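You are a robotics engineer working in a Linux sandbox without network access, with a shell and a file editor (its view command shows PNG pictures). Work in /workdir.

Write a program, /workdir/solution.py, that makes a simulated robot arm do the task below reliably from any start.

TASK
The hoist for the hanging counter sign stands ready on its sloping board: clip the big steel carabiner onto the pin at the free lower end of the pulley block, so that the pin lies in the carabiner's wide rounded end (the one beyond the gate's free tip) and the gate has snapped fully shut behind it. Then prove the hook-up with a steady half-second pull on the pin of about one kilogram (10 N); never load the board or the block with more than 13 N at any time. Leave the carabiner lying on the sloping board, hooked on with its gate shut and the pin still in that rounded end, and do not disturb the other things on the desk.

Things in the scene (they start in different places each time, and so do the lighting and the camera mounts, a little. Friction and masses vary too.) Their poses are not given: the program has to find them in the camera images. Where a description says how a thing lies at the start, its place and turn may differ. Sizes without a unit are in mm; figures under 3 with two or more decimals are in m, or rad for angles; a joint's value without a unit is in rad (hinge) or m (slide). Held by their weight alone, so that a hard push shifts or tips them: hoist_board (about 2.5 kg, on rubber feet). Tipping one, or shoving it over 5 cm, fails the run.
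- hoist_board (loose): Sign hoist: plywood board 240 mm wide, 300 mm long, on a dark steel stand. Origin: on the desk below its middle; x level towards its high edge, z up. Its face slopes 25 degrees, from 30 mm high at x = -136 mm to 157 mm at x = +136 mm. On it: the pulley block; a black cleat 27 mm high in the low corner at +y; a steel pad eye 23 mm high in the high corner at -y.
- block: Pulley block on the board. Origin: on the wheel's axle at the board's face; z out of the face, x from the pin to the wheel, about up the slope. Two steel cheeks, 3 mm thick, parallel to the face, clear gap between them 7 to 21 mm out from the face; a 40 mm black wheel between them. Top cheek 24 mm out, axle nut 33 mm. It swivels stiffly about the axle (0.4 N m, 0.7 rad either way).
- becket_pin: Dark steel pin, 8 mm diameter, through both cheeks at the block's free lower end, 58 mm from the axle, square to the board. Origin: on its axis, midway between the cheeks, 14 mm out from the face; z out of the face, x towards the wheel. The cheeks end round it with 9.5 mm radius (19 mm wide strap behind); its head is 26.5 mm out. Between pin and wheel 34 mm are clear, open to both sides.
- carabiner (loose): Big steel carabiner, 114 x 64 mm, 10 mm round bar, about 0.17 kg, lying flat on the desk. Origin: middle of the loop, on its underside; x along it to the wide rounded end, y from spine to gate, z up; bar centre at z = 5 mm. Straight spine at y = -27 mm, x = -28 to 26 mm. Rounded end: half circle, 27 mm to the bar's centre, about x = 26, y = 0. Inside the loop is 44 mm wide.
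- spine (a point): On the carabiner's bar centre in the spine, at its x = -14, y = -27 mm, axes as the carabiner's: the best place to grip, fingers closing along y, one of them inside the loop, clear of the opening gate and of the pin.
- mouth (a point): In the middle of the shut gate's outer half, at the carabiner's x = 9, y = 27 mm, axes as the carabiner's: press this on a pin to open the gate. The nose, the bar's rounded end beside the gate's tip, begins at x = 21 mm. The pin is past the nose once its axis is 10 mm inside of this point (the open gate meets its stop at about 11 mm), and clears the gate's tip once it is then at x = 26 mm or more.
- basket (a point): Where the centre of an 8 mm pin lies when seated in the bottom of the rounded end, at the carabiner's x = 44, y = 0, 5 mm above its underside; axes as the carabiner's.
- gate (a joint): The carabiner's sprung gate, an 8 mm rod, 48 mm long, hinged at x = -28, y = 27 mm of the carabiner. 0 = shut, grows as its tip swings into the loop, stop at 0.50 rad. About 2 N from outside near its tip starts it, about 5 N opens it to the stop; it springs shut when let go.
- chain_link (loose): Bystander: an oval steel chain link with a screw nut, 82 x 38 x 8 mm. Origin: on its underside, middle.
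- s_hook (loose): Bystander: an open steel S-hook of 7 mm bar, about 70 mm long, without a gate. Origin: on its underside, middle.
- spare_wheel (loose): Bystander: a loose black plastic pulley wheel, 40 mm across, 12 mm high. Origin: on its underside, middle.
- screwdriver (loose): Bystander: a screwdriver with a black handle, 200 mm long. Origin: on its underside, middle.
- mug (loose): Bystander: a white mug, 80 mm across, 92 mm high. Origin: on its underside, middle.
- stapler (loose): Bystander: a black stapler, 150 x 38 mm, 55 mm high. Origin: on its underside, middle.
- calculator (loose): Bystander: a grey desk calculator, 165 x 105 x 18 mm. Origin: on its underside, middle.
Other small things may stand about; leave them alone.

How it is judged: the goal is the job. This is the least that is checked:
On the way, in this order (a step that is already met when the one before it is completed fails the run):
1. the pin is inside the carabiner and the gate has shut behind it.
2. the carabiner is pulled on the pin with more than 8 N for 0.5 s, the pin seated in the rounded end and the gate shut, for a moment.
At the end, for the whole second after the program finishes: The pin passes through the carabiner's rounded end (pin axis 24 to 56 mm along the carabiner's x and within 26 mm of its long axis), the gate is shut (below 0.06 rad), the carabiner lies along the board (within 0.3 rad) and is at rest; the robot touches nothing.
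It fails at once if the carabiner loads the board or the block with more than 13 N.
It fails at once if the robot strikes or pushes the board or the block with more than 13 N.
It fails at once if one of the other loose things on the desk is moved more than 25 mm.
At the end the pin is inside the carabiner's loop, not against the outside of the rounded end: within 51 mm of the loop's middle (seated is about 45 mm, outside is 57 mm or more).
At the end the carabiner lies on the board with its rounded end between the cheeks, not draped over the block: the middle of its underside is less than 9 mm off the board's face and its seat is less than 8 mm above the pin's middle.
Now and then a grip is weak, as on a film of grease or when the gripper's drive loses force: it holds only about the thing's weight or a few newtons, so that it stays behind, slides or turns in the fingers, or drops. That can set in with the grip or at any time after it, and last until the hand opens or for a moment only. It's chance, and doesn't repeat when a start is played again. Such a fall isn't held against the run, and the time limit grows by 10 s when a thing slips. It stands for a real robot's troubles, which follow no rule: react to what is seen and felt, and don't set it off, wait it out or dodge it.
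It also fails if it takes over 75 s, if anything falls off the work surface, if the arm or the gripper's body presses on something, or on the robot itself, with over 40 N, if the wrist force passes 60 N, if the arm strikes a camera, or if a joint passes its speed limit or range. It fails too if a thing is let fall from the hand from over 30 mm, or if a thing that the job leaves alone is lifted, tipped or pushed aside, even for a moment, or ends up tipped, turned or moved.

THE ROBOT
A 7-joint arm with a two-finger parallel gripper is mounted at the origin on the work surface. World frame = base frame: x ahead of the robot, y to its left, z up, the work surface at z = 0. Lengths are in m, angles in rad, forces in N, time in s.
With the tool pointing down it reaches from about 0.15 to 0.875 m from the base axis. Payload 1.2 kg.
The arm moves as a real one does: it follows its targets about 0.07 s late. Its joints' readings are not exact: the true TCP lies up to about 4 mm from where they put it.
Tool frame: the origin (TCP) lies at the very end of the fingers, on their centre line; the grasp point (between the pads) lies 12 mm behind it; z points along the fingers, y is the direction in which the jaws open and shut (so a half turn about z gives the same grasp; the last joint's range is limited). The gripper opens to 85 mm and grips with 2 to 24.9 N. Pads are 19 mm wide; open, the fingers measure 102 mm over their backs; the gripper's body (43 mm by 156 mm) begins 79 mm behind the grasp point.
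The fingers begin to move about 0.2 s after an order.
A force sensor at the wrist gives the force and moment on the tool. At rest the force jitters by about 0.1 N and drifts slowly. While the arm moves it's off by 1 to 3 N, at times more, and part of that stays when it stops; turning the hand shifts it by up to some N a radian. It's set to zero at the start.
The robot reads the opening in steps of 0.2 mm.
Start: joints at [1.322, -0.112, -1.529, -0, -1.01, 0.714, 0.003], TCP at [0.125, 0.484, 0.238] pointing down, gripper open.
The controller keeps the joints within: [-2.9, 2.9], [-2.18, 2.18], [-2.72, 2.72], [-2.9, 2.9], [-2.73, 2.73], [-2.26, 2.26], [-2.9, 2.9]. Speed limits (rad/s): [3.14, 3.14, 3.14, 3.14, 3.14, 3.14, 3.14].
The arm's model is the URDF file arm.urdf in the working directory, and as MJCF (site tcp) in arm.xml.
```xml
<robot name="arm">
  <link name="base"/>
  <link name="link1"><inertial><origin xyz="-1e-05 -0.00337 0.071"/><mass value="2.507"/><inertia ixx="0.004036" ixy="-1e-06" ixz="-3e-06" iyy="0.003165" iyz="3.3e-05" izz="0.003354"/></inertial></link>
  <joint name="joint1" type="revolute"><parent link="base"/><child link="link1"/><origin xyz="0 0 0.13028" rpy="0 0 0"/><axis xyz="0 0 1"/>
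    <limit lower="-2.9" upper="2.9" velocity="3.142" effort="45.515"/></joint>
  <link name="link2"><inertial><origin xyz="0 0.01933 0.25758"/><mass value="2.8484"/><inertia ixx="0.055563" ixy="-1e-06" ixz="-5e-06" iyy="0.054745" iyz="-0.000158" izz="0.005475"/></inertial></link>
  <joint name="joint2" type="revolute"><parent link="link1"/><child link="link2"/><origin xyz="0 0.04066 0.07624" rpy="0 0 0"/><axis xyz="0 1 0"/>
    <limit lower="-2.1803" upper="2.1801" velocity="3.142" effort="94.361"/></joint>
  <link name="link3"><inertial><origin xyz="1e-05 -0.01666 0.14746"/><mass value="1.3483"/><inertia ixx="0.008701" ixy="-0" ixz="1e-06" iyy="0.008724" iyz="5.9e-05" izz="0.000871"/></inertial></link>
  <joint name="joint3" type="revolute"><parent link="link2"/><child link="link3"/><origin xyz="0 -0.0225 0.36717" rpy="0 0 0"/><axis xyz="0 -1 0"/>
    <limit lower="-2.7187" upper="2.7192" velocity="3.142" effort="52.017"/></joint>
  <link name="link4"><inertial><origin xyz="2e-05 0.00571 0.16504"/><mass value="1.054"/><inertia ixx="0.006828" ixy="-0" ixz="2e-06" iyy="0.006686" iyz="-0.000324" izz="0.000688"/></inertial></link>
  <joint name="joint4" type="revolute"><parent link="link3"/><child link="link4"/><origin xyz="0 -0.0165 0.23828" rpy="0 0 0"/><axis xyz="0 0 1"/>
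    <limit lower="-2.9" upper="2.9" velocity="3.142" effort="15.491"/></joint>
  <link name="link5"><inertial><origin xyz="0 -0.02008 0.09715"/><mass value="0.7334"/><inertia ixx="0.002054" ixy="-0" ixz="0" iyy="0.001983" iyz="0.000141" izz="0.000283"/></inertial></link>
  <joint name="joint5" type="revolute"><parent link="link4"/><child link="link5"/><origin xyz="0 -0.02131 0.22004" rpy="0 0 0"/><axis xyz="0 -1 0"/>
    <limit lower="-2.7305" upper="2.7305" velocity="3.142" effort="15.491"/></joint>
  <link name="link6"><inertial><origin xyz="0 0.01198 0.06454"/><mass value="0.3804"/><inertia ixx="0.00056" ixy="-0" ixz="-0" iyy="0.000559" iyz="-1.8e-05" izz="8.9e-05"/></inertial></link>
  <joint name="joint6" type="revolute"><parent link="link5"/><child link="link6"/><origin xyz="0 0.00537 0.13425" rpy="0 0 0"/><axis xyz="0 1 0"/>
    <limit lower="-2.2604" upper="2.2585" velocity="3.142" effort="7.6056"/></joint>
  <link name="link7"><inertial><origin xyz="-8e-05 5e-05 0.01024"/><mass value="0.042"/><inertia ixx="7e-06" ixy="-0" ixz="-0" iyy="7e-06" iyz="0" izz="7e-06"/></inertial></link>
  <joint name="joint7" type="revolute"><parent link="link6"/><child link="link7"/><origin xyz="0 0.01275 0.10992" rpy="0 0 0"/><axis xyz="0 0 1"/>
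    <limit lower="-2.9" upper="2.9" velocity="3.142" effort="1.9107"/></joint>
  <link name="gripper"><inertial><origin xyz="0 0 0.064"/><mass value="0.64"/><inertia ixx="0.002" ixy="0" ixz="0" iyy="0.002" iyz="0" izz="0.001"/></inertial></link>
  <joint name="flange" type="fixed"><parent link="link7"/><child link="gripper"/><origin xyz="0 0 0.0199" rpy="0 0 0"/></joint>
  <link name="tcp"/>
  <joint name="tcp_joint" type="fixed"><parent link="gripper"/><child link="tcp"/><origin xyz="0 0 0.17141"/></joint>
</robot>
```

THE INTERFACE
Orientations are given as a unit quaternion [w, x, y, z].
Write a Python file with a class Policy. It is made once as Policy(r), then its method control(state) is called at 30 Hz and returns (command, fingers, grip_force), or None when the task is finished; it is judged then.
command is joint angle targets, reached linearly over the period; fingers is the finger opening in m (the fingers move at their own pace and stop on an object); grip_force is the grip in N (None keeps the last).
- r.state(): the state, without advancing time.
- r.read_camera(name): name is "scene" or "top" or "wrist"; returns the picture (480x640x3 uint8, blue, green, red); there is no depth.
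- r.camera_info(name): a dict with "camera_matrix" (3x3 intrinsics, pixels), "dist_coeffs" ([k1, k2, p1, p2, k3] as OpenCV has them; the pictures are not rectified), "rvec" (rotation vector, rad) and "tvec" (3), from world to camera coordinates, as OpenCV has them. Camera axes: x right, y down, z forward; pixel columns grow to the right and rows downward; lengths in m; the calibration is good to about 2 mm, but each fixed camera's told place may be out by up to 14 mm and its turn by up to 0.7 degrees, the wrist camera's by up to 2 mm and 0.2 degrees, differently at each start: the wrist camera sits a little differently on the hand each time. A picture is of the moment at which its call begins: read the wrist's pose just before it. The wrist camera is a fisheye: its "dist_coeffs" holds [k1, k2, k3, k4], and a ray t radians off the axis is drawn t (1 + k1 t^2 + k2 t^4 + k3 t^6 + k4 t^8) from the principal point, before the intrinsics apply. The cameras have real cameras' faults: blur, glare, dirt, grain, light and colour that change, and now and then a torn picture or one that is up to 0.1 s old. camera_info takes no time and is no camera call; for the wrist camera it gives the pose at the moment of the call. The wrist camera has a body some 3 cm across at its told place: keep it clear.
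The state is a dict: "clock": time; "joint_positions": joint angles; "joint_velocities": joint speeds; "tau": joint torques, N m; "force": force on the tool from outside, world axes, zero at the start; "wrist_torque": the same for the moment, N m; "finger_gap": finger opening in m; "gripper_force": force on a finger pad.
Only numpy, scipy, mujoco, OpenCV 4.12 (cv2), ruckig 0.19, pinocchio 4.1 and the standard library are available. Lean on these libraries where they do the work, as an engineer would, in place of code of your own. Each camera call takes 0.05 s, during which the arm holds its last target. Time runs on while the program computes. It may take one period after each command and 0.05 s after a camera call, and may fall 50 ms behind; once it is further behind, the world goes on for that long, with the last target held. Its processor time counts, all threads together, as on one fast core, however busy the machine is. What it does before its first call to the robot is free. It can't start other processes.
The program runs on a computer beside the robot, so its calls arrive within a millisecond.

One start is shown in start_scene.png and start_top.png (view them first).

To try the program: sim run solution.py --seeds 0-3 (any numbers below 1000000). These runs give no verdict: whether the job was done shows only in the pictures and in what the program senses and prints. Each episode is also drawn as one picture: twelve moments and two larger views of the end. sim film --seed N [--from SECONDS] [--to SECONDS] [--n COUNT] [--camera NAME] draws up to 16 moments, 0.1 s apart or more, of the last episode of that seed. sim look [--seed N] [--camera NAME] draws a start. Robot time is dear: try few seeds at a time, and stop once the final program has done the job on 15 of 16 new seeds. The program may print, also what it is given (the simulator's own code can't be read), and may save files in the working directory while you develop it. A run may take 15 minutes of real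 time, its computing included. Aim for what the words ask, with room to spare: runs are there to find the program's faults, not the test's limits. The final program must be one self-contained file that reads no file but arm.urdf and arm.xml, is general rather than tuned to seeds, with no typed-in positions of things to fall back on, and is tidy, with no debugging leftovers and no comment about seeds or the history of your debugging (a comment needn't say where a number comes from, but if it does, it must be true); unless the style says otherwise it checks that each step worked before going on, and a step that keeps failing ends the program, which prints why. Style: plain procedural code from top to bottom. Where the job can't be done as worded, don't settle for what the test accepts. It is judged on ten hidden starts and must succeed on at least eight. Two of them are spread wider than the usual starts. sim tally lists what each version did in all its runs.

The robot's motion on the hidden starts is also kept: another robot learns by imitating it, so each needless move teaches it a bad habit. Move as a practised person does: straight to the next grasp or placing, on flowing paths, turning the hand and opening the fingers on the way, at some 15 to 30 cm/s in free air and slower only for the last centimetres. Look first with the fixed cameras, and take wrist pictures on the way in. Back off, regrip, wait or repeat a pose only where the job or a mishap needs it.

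```bash
cd /workdir; ls -la; cat arm.xml; sim --help; sim run --help; sim look --help; sim film --help; nproc
```

View /workdir/start_scene.png

View /workdir/start_top.png

```text
total 968
drwxr-xr-x  3 agent agent   4096 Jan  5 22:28 .
drwxr-xr-x 23 root  root    4096 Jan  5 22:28 ..
-rw-r--r--  1 agent agent   3453 Jan  1  1970 arm.urdf
-rw-r--r--  1 agent agent   2393 Jan  1  1970 arm.xml
drwxr-xr-x  2 agent agent   4096 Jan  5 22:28 pics
-rw-r--r--  1 agent agent 298729 Jan  1  1970 start_scene.png
-rw-r--r--  1 agent agent 668482 Jan  1  1970 start_top.png
<mujoco model="arm">
  <compiler angle="radian" eulerseq="XYZ"/>
  <worldbody>
    <body name="link1" pos="0 0 0.13028" euler="0 0 0">
      <joint name="joint1" axis="0 0 1" range="-2.9 2.9" armature="0.241"/>
      <inertial pos="-1e-05 -0.00337 0.071" mass="2.507" fullinertia="0.004036 0.003165 0.003354 -1e-06 -3e-06 3.3e-05"/>
      <body name="link2" pos="0 0.04066 0.07624" euler="0 0 0">
        <joint name="joint2" axis="0 1 0" range="-2.1803 2.1801" armature="0.462"/>
        <inertial pos="0 0.01933 0.25758" mass="2.8484" fullinertia="0.055563 0.054745 0.005475 -1e-06 -5e-06 -0.000158"/>
        <body name="link3" pos="0 -0.0225 0.36717" euler="0 0 0">
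          <joint name="joint3" axis="0 -1 0" range="-2.7187 2.7192" armature="0.164"/>
          <inertial pos="1e-05 -0.01666 0.14746" mass="1.3483" fullinertia="0.008701 0.008724 0.000871 -0 1e-06 5.9e-05"/>
          <body name="link4" pos="0 -0.0165 0.23828" euler="0 0 0">
            <joint name="joint4" axis="0 0 1" range="-2.9 2.9" armature="0.0331"/>
            <inertial pos="2e-05 0.00571 0.16504" mass="1.054" fullinertia="0.006828 0.006686 0.000688 -0 2e-06 -0.000324"/>
            <body name="link5" pos="0 -0.02131 0.22004" euler="0 0 0">
              <joint name="joint5" axis="0 -1 0" range="-2.7305 2.7305" armature="0.033"/>
              <inertial pos="0 -0.02008 0.09715" mass="0.7334" fullinertia="0.002054 0.001983 0.000283 -0 0 0.000141"/>
              <body name="link6" pos="0 0.00537 0.13425" euler="0 0 0">
                <joint name="joint6" axis="0 1 0" range="-2.2604 2.2585" armature="0.0154"/>
                <inertial pos="0 0.01198 0.06454" mass="0.3804" fullinertia="0.00056 0.000559 8.9e-05 -0 -0 -1.8e-05"/>
                <body name="link7" pos="0 0.01275 0.10992" euler="0 0 0">
                  <joint name="joint7" axis="0 0 1" range="-2.9 2.9" armature="0.00176"/>
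                  <inertial pos="-8e-05 5e-05 0.01024" mass="0.042" fullinertia="7e-06 7e-06 7e-06 -0 -0 0"/>
                  <body name="gripper" pos="0 0 0.0199" euler="0 0 0">
                    <inertial pos="0 0 0.064" mass="0.64" diaginertia="0.002 0.002 0.001"/>
                    <site name="tcp" pos="0 0 0.17141"/>
                  </body>
                </body>
              </body>
            </body>
          </body>
        </body>
      </body>
    </body>
  </worldbody>
</mujoco>usage: sim [-h] {run,look,film,tally} ...

positional arguments:
  {run,look,film,tally}

options:
  -h, --help            show this help message and exit
usage: sim run [-h] [--seeds SEEDS] [--film] program

positional arguments:
  program

options:
  -h, --help     show this help message and exit
  --seeds SEEDS
  --film
usage: sim look [-h] [--seed SEED] [--camera CAMERA]

options:
  -h, --help       show this help message and exit
  --seed SEED
  --camera CAMERA
usage: sim film [-h] [--seed SEED] [--from START] [--to STOP] [--n N]
                [--camera CAMERA]

options:
  -h, --help       show this help message and exit
  --seed SEED
  --from START
  --to STOP
  --n N
  --camera CAMERA
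4
```

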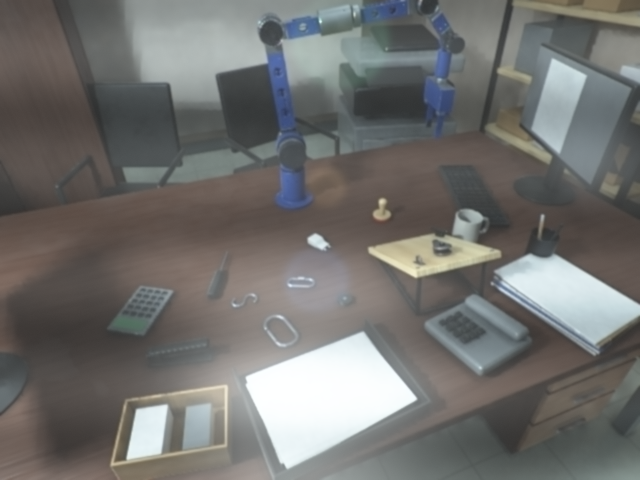

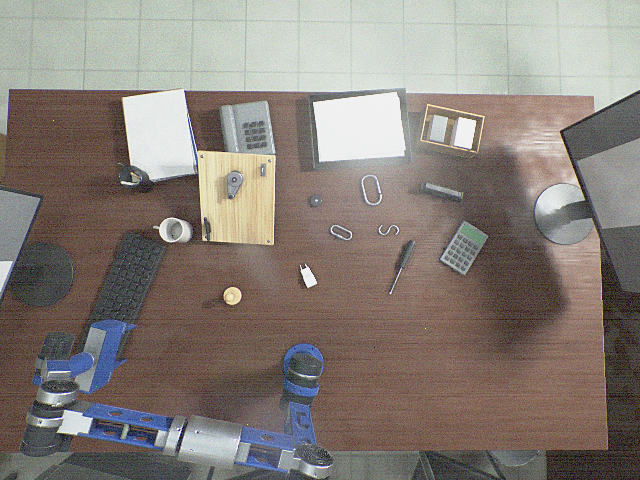

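```bash
cd /workdir; for s in 1 2 3 4 5 6; do sim look --seed $s --camera top; done; sim look --seed 1 --camera wrist; sim look --seed 1; ls pics; sim tally; python3 -c "import cv2,mujoco,matplotlib;print(mujoco.__version__)"
```

```text
picture: /workdir/pics/look_1.png
picture: /workdir/pics/look_2.png
picture: /workdir/pics/look_3.png
picture: /workdir/pics/look_4.png
picture: /workdir/pics/look_5.png
picture: /workdir/pics/look_6.png
picture: /workdir/pics/look_7.png
picture: /workdir/pics/look_8.png
look_1.png
look_2.png
look_3.png
look_4.png
look_5.png
look_6.png
look_7.png
look_8.png
no runs yet
Traceback (most recent call last):
  File "<string>", line 1, in <module>
    import cv2,mujoco,matplotlib;print(mujoco.__version__)
    ^^^^^^^^^^^^^^^^^^^^^^^^^^^^
ModuleNotFoundError: No module named 'matplotlib'
```

```bash
cd /workdir; python3 -c "
import cv2,numpy as np
im=[cv2.imread(f'pics/look_{i}.png') for i in range(1,9)]
print([i.shape for i in im])
cv2.imwrite('m.png',np.vstack([np.hstack(im[0:3]),np.hstack(im[3:6])]))
cv2.imwrite('m2.png',np.hstack(im[6:8]))
"
```

View /workdir/m.png

View /workdir/m2.png

```text
[(480, 640, 3), (480, 640, 3), (480, 640, 3), (480, 640, 3), (480, 640, 3), (480, 640, 3), (480, 640, 3), (480, 640, 3)]
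```

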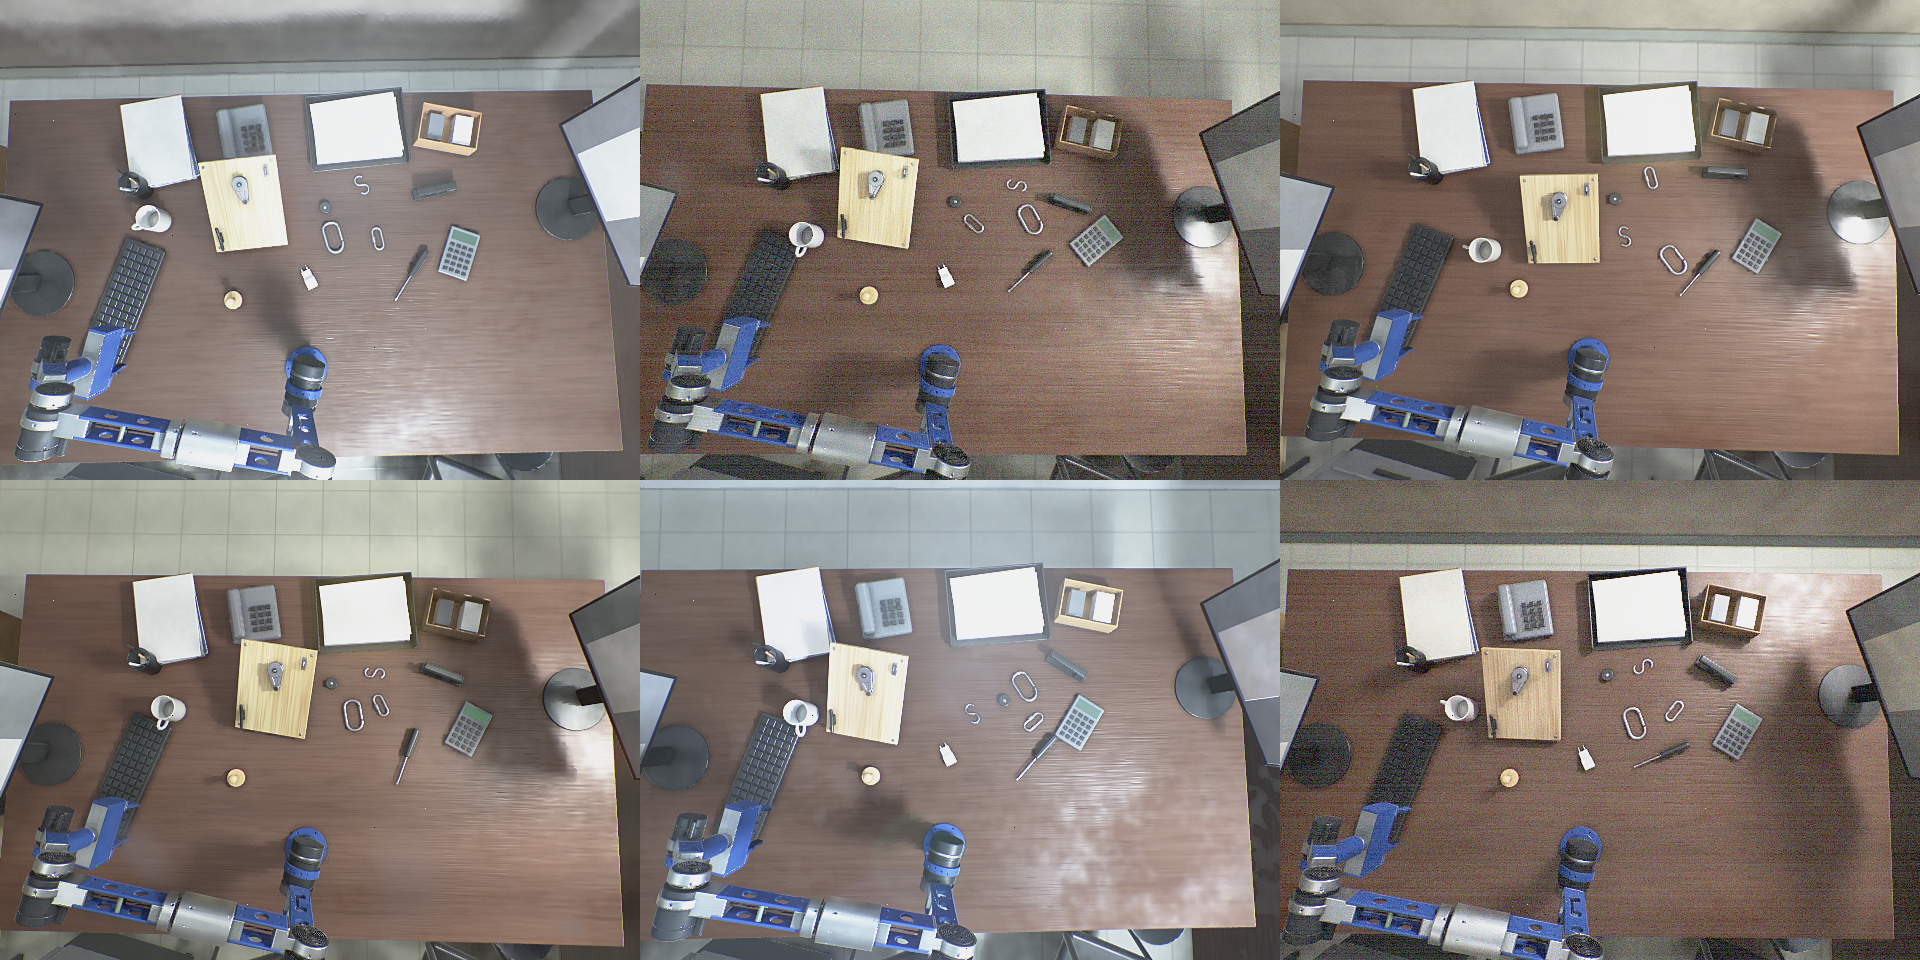

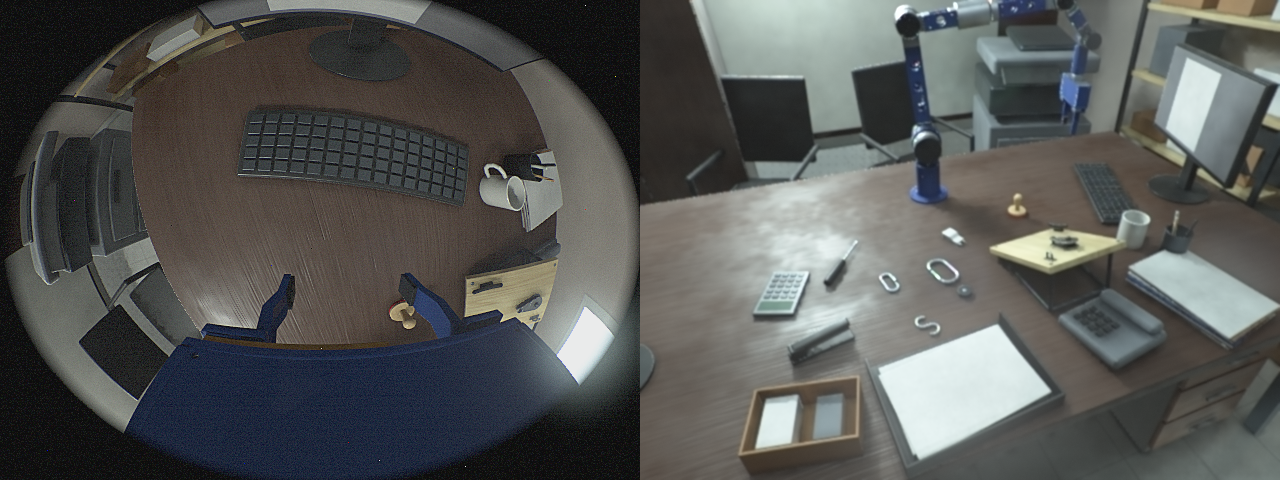

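```bash
cd /workdir; mkdir -p dev data; cat > dev/p0.py <<'E'
import numpy as np, mujoco, cv2, pickle
np.set_printoptions(precision=4,suppress=True)
class Policy:
    def __init__(s,r):
        m=mujoco.MjModel.from_xml_path('arm.xml');d=mujoco.MjData(m)
        st=r.state();print(st)
        d.qpos[:]=st['joint_positions'];mujoco.mj_kinematics(m,d)
        R=d.site_xmat[0].reshape(3,3);p=d.site_xpos[0];print(R,p)
        for n in('scene','top','wrist'):
            c=r.camera_info(n);print(n,c)
            Rc=cv2.Rodrigues(np.array(c['rvec']))[0];pc=-Rc.T@np.array(c['tvec']);print(pc)
        print(R.T@Rc.T,R.T@(pc-p))
    def control(s,st): return None
E
time sim run dev/p0.py --seeds 1-2
```

```text
seed 1: ran (1.3 s)
  peaks (forces smoothed over 0.04 s; joint_speed as a share of its limit): {'wrist_N': 0.21, 'joint_speed': 0.01}
  printed:
    {'clock': 0.0, 'joint_positions': array([ 1.3217, -0.1078, -1.5338,  0.0029, -1.0155,  0.7112,  0.0034]), 'joint_velocities': array([-0.0014,  0.0014,  0.0006,  0.0029, -0.0059, -0.0043,  0.0018]), 'tau': array([ -0.0112, -12.8628,  15.2834,  -0.2643,   1.277 ,   0.0379,
             0.0124]), 'force': array([0., 0., 0.]), 'wrist_torque': array([ 0.0035, -0.0081,  0.0024]), 'gripper_force': 0.0, 'finger_gap': 0.084564}
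    [[-0.2494 -0.9684 -0.0055]
     [-0.9683  0.2495 -0.01  ]
     [ 0.0111  0.0028 -0.9999]] [0.1229 0.4817 0.2338]
    scene {'camera_matrix': array([[426.4267,   0.    , 319.5   ],
           [  0.    , 426.4267, 239.5   ],
           [  0.    ,   0.    ,   1.    ]]), 'dist_coeffs': array([-0.05,  0.06,  0.  ,  0.  ,  0.  ]), 'rvec': array([ 1.8741,  1.2907, -0.6454]), 'tvec': array([-0.1147, -0.1762,  1.5743])}
    [ 1.3235 -0.4011  0.781 ]
    top {'camera_matrix': array([[366.18,   0.  , 321.49],
           [  0.  , 366.23, 235.12],
           [  0.  ,   0.  ,   1.  ]]), 'dist_coeffs': array([-0.033 ,  0.0374,  0.0003, -0.0001, -0.013 ]), 'rvec': array([ 2.1564, -2.2003,  0.0774]), 'tvec': array([-0.0336,  0.4331,  1.2245])}
    [ 0.3358 -0.0497  1.2541]
    wrist {'camera_matrix': array([[217.0933,   0.    , 318.64  ],
           [  0.    , 193.2133, 246.7   ],
           [  0.    ,   0.    ,   1.    ]]), 'dist_coeffs': array([-0.0148, -0.0311,  0.0097, -0.001 ]), 'rvec': array([-2.8209,  0.3574,  0.0591]), 'tvec': array([0.0284, 0.4366, 0.5377])}
    [0.1178 0.5646 0.3845]
    [[ 0.0005  0.9584  0.2853]
     [-1.      0.0002  0.0008]
     [ 0.0007 -0.2853  0.9584]] [-0.0773  0.026  -0.1514]
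seed 2: ran (1.3 s)
  peaks (forces smoothed over 0.04 s; joint_speed as a share of its limit): {'wrist_N': 0.21, 'joint_speed': 0.01}
  printed:
    {'clock': 0.0, 'joint_positions': array([ 1.3217, -0.1078, -1.5338,  0.0029, -1.0155,  0.7112,  0.0034]), 'joint_velocities': array([ 0.0015,  0.0022, -0.0004, -0.0003, -0.0061, -0.0053,  0.0012]), 'tau': array([ -0.0133, -12.8753,  15.2631,  -0.2807,   1.2686,   0.0336,
            -0.0021]), 'force': array([0., 0., 0.]), 'wrist_torque': array([ 0.0009,  0.0046, -0.0025]), 'gripper_force': 0.0, 'finger_gap': 0.084564}
    [[-0.2494 -0.9684 -0.0055]
     [-0.9683  0.2495 -0.01  ]
     [ 0.0111  0.0028 -0.9999]] [0.1229 0.4817 0.2338]
    scene {'camera_matrix': array([[426.4267,   0.    , 319.5   ],
           [  0.    , 426.4267, 239.5   ],
           [  0.    ,   0.    ,   1.    ]]), 'dist_coeffs': array([-0.05,  0.06,  0.  ,  0.  ,  0.  ]), 'rvec': array([ 1.8889,  1.3246, -0.6741]), 'tvec': array([-0.0883, -0.1894,  1.5875])}
    [ 1.334  -0.3694  0.8049]
    top {'camera_matrix': array([[366.18,   0.  , 321.49],
           [  0.  , 366.23, 235.12],
           [  0.  ,   0.  ,   1.  ]]), 'dist_coeffs': array([-0.033 ,  0.0374,  0.0003, -0.0001, -0.013 ]), 'rvec': array([ 2.209 , -2.1778,  0.1093]), 'tvec': array([-0.0713,  0.4493,  1.2364])}
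    [ 0.3542 -0.0366  1.2684]
    wrist {'camera_matrix': array([[217.0933,   0.    , 318.64  ],
           [  0.    , 193.2133, 246.7   ],
           [  0.    ,   0.    ,   1.    ]]), 'dist_coeffs': array([-0.0148, -0.0311,  0.0097, -0.001 ]), 'rvec': array([-2.8209,  0.3574,  0.0591]), 'tvec': array([0.0284, 0.4366, 0.5377])}
    [0.1178 0.5646 0.3845]
    [[ 0.0005  0.9584  0.2853]
     [-1.      0.0003  0.0008]
     [ 0.0007 -0.2853  0.9584]] [-0.0773  0.026  -0.1514]
2 run

real	0m4.211s
user	0m0.026s
sys	0m0.008s
```

```bash
cd /workdir; mkdir -p data/top; for s in $(seq 0 39); do f=$(sim look --seed $s --camera top | awk '{print $2}'); mv $f data/top/$s.png; done; python3 -c "
import cv2,numpy as np
for k in (0,1):
  im=[cv2.putText(cv2.resize(cv2.imread(f'data/top/{i}.png')[120:310,170:460],None,fx=1.65,fy=1.65,interpolation=cv2.INTER_CUBIC),str(i),(5,300),0,.8,(0,255,255),2) for i in range(20*k,20*k+20)]
  cv2.imwrite(f'm{k}.png',np.vstack([np.hstack(im[i:i+4]) for i in range(0,20,4)]))
"
```

View /workdir/m0.png

View /workdir/m1.png

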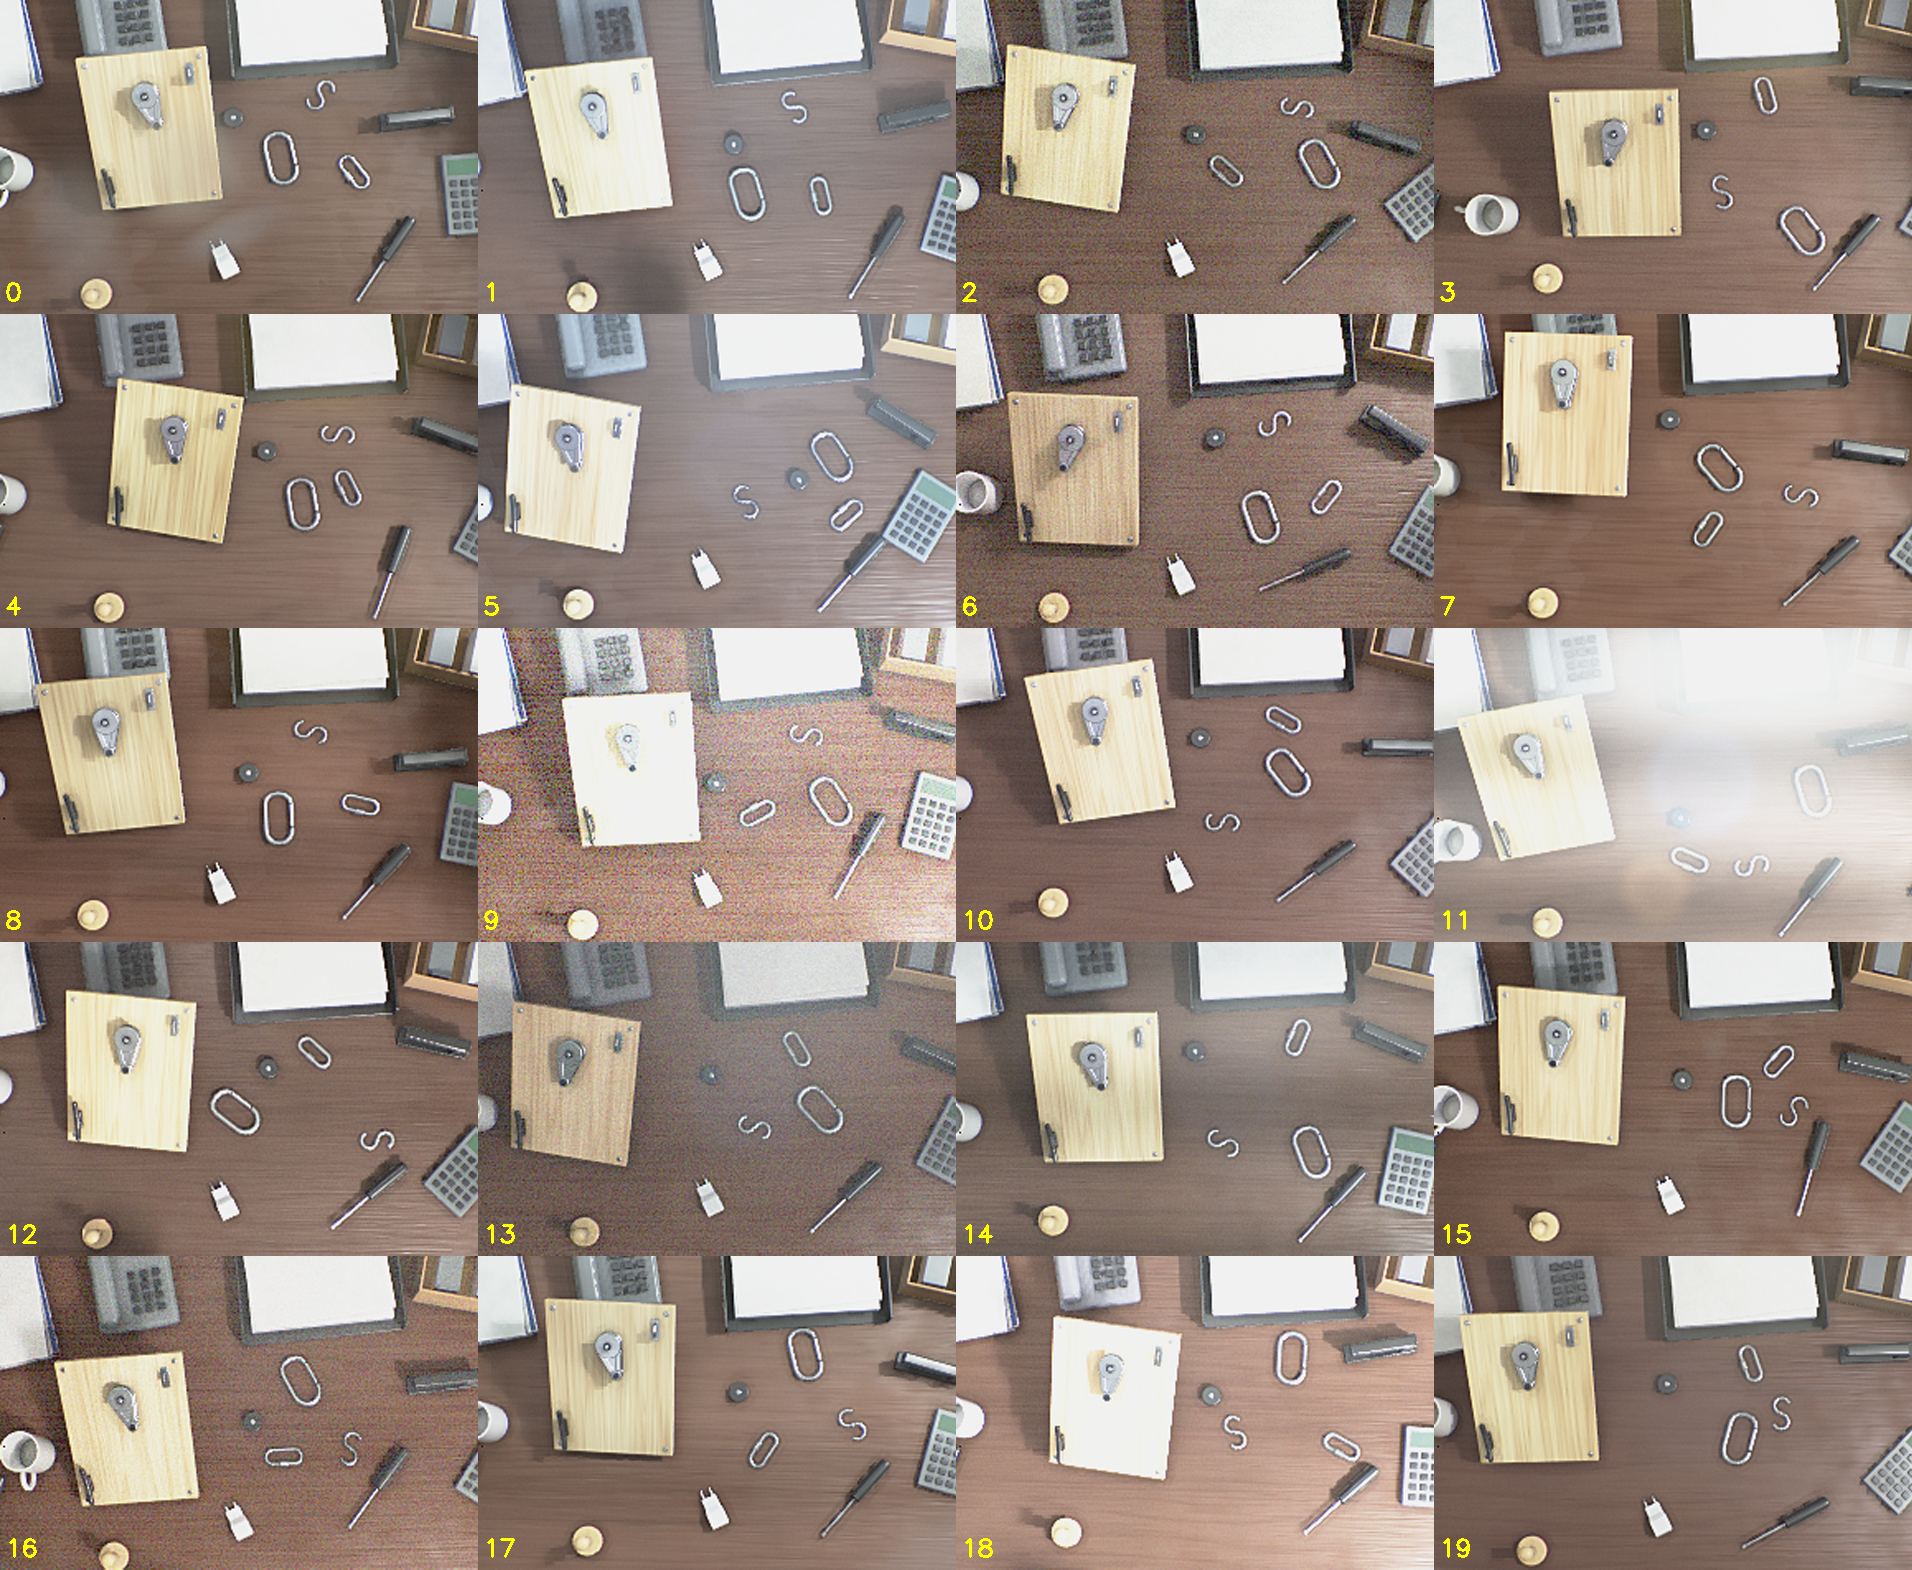

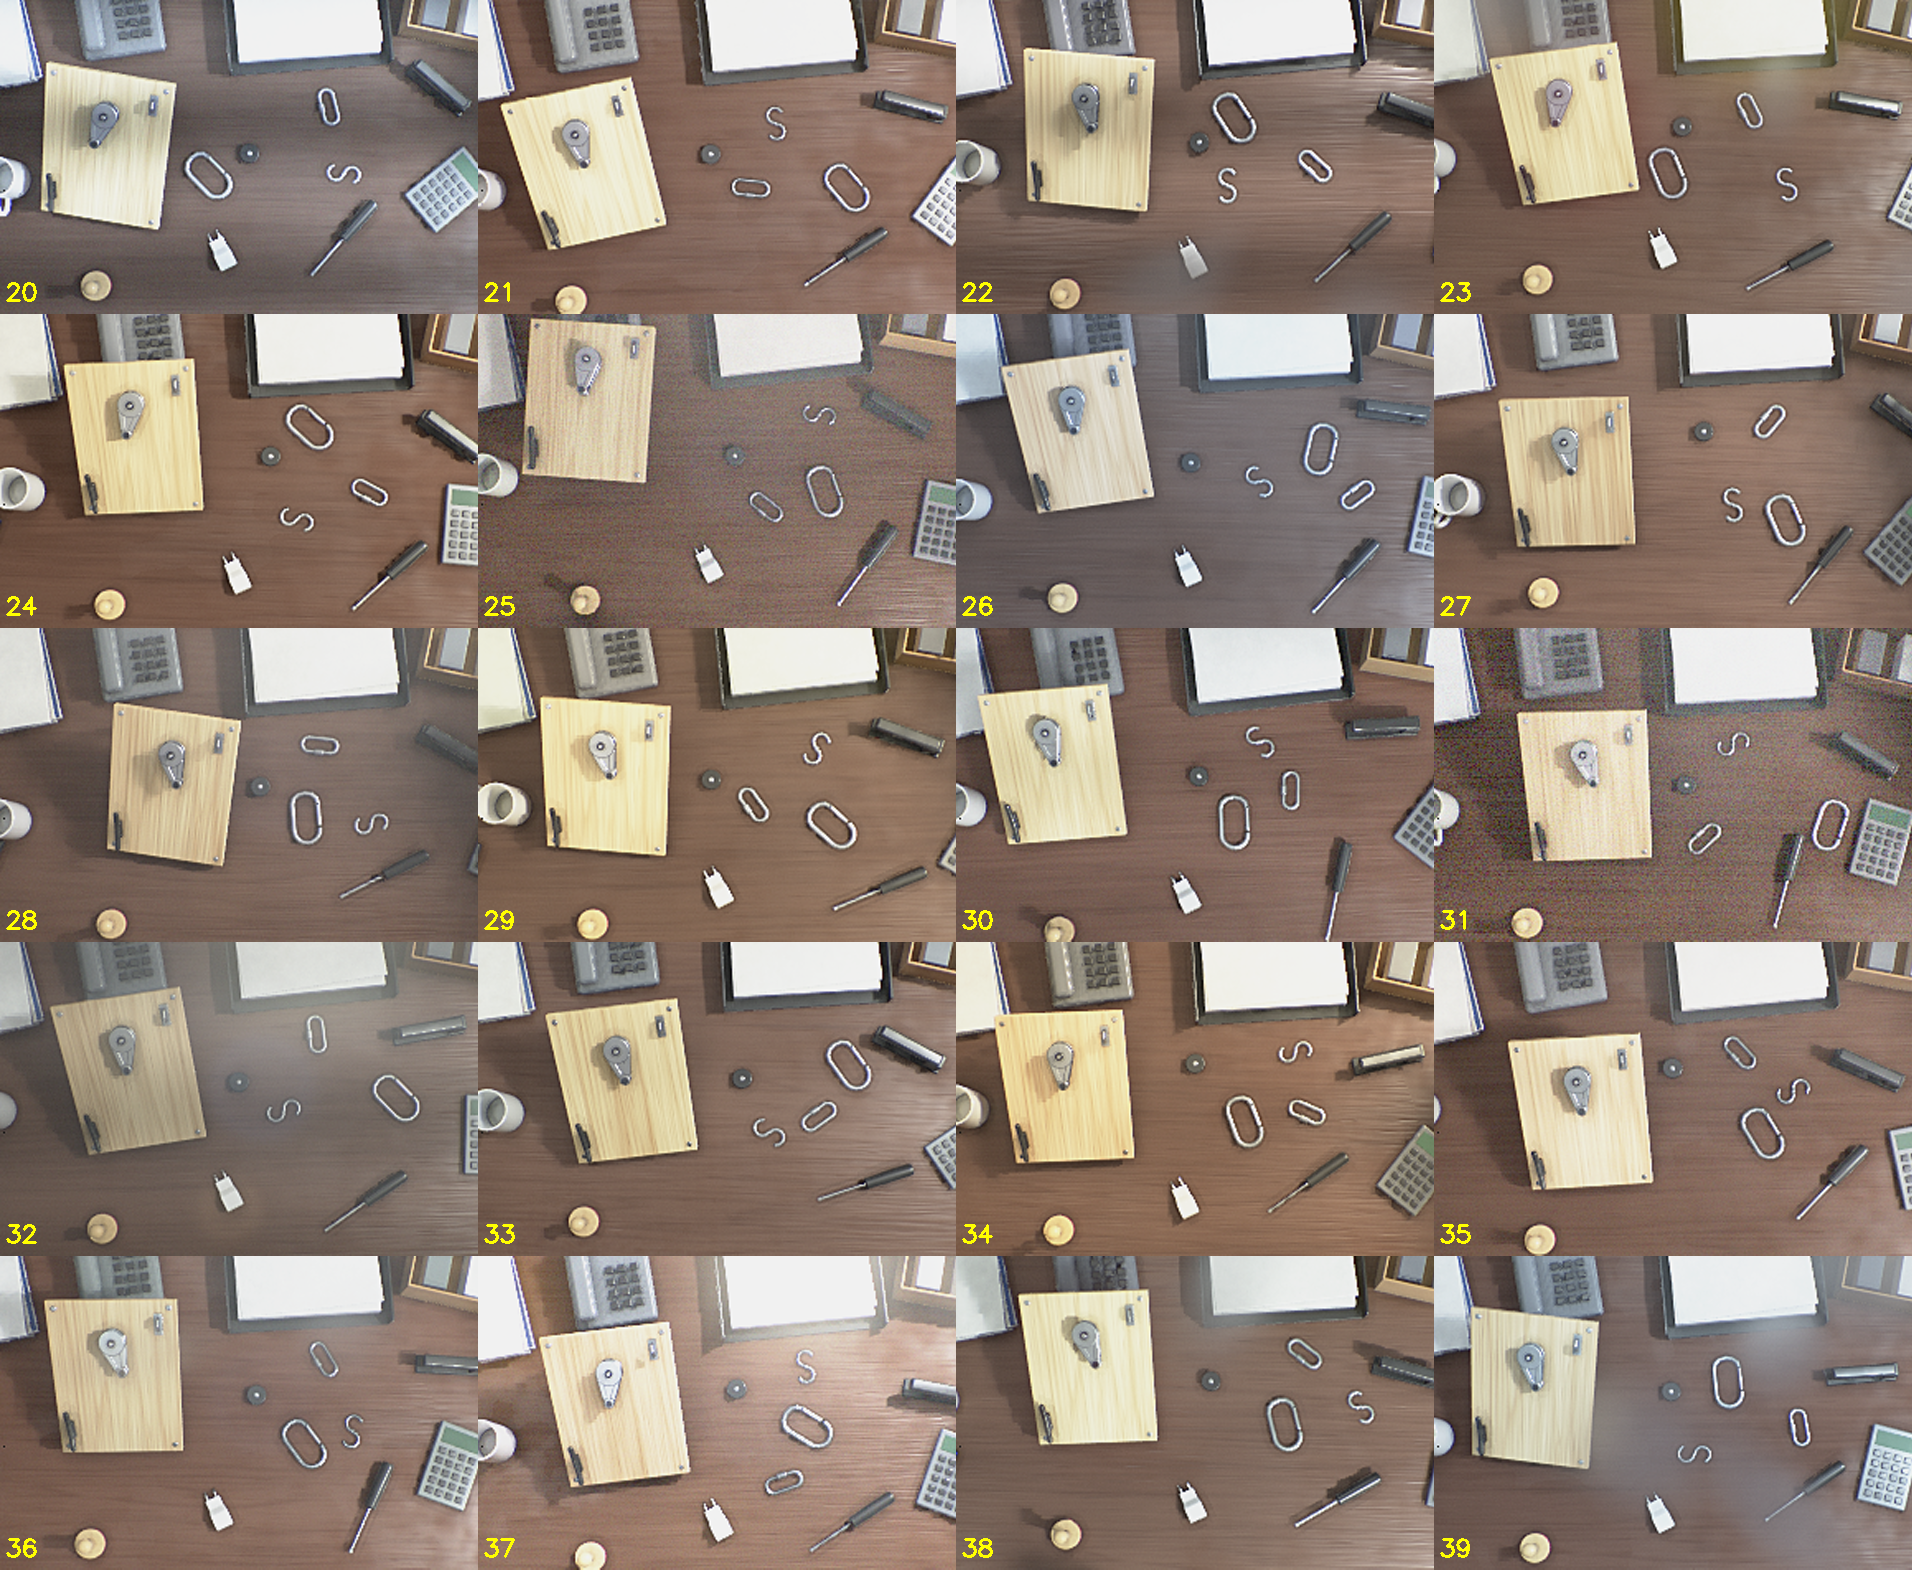

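```bash
cd /workdir; cat > dev/base.py <<'E'
import cv2
import mujoco
import numpy as np
import ruckig
from scipy.spatial.transform import Rotation
cv2.setNumThreads(1)
DT=1/30
MODEL=mujoco.MjModel.from_xml_path('arm.xml'); DATA=mujoco.MjData(MODEL)
SLOPE=np.radians(25)
def rot(v): return cv2.Rodrigues(np.asarray(v,float))[0]
def frame(p=(0,0,0),R=None):
    T=np.eye(4);T[:3,3]=p
    if R is not None:T[:3,:3]=R
    return T
def apply(T,p): return np.asarray(p)@T[:3,:3].T+T[:3,3]
inv=np.linalg.inv
def fk(q):
    DATA.qpos[:]=q;mujoco.mj_kinematics(MODEL,DATA)
    return frame(DATA.site_xpos[0],DATA.site_xmat[0].reshape(3,3))
def ik(T,q,n=3):
    q=q.copy();J=np.zeros((7,7));J[6,4:6]=(0.7,1)
    for _ in range(n):
        now=fk(q);mujoco.mj_comPos(MODEL,DATA);mujoco.mj_jacSite(MODEL,DATA,J[:3],J[3:6],0)
        e=np.r_[T[:3,3]-now[:3,3],Rotation.from_matrix(T[:3,:3]@now[:3,:3].T).as_rotvec(),-J[6]@q]
        q+=np.linalg.solve(J.T@J+1e-6*np.eye(7),J.T@e)
    return q
def board_frame(x,y,yaw): return frame((x,y,.0935),rot((0,0,yaw))@rot((0,-SLOPE,0)))
def cam_of(c): return dict(K=np.array(c['camera_matrix']),D=np.array(c['dist_coeffs']),T=frame(c['tvec'],rot(c['rvec'])))
def project(v,P):
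    c=apply(v['T'],P);D=v['D'];K=v['K']
    x,y,z=c[...,0],c[...,1],c[...,2]
    if len(D)==4:
        r=np.hypot(x,y)+1e-12;t=np.arctan2(r,z);s=t*t
        g=t*(1+s*(D[0]+s*(D[1]+s*(D[2]+s*D[3]))))/r
    else:
        s=np.minimum((x*x+y*y)/(z*z),1.3);g=(1+s*(D[0]+s*(D[1]+s*D[4])))/z
    return np.stack([K[0,0]*g*x+K[0,2],K[1,1]*g*y+K[1,2]],-1)
E
cat > dev/p1.py <<'E'
exec(open('dev/base.py').read())
import pickle
DOWN=np.diag([1.,-1,-1])
def pose(v): return frame(v[:3],rot((v[3],v[4],0))@rot((0,0,v[5]))@DOWN)
def run(r):
    st=r.state();q=st['joint_positions'].copy();T=fk(q);pics=[];log=[]
    def snap(n,tag):
        s=r.state();c=cam_of(r.camera_info(n));c['img']=r.read_camera(n);c['tag']=tag;c['hand']=fk(s['joint_positions']);pics.append(c)
    snap('top','top');snap('scene','scene')
    otg=ruckig.Ruckig(6,DT);i=ruckig.InputParameter(6);o=ruckig.OutputParameter(6)
    i.current_position=[*T[:3,3],0,0,np.arctan2(T[1,0],T[0,0])]
    i.max_velocity=[.25]*3+[1,1,1.8];i.max_acceleration=[.8]*3+[4]*3;i.max_jerk=[5]*3+[25]*3;i.synchronization=ruckig.Synchronization.Phase
    b=.14;t=SLOPE*np.array([np.sin(b),-np.cos(b)])
    for tag,g in [('a',[.33,.2,.24,0,0,-2.5]),('b',[.40,-.06,.14,0,0,-2.9]),('c',[.41,-.06,.05,0,0,-2.9]),('d',[.41,-.06,.16,0,0,-2.9]),('e',[.38,.1,.19,*t,-1.0]),('f',[.40,.13,.135,*t,-1.0]),('g',[.39,.14,.135,*t,0.])]:
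        i.target_position=g
        k=0
        while k<12:
            if otg.update(i,o)!=ruckig.Result.Working:k+=1
            o.pass_to_input(i);q=ik(pose(o.new_position),q)
            st=yield q,.034 if tag<'d' else .01,20
            log.append((st,q.copy()))
        snap('wrist',tag);print(tag,q.round(2),(fk(st['joint_positions'])[:3,3]-g[:3]).round(4),st['force'].round(2))
    snap('top','top')
    pickle.dump((pics,log),open('data/p1.pkl','wb'))
class Policy:
    def __init__(s,r): s.g=run(r);s.first=True
    def control(s,st):
        try:
            if s.first: s.first=False;return next(s.g)
            return s.g.send(st)
        except StopIteration: return None
E
python3 - <<'E'
exec(open('/workdir/dev/base.py').read())
v=dict(K=np.array([[366.18,0,321.49],[0,366.23,235.12],[0,0,1]]),T=frame([-0.0336,0.4331,1.2245],rot([2.1564,-2.2003,0.0774])))
for u,z in(((333,237),.005),((245,202),.12),((240,184),.15)):
    C=inv(v['T']);d=C[:3,:3]@inv(v['K'])@[*u,1];print(C[:3,3]+d*(z-C[2,3])/d[2])
E
```

```text
[ 0.42599837 -0.08147383  0.005     ]
[0.53324589 0.19464878 0.12      ]
[0.58404073 0.20331912 0.15      ]
```

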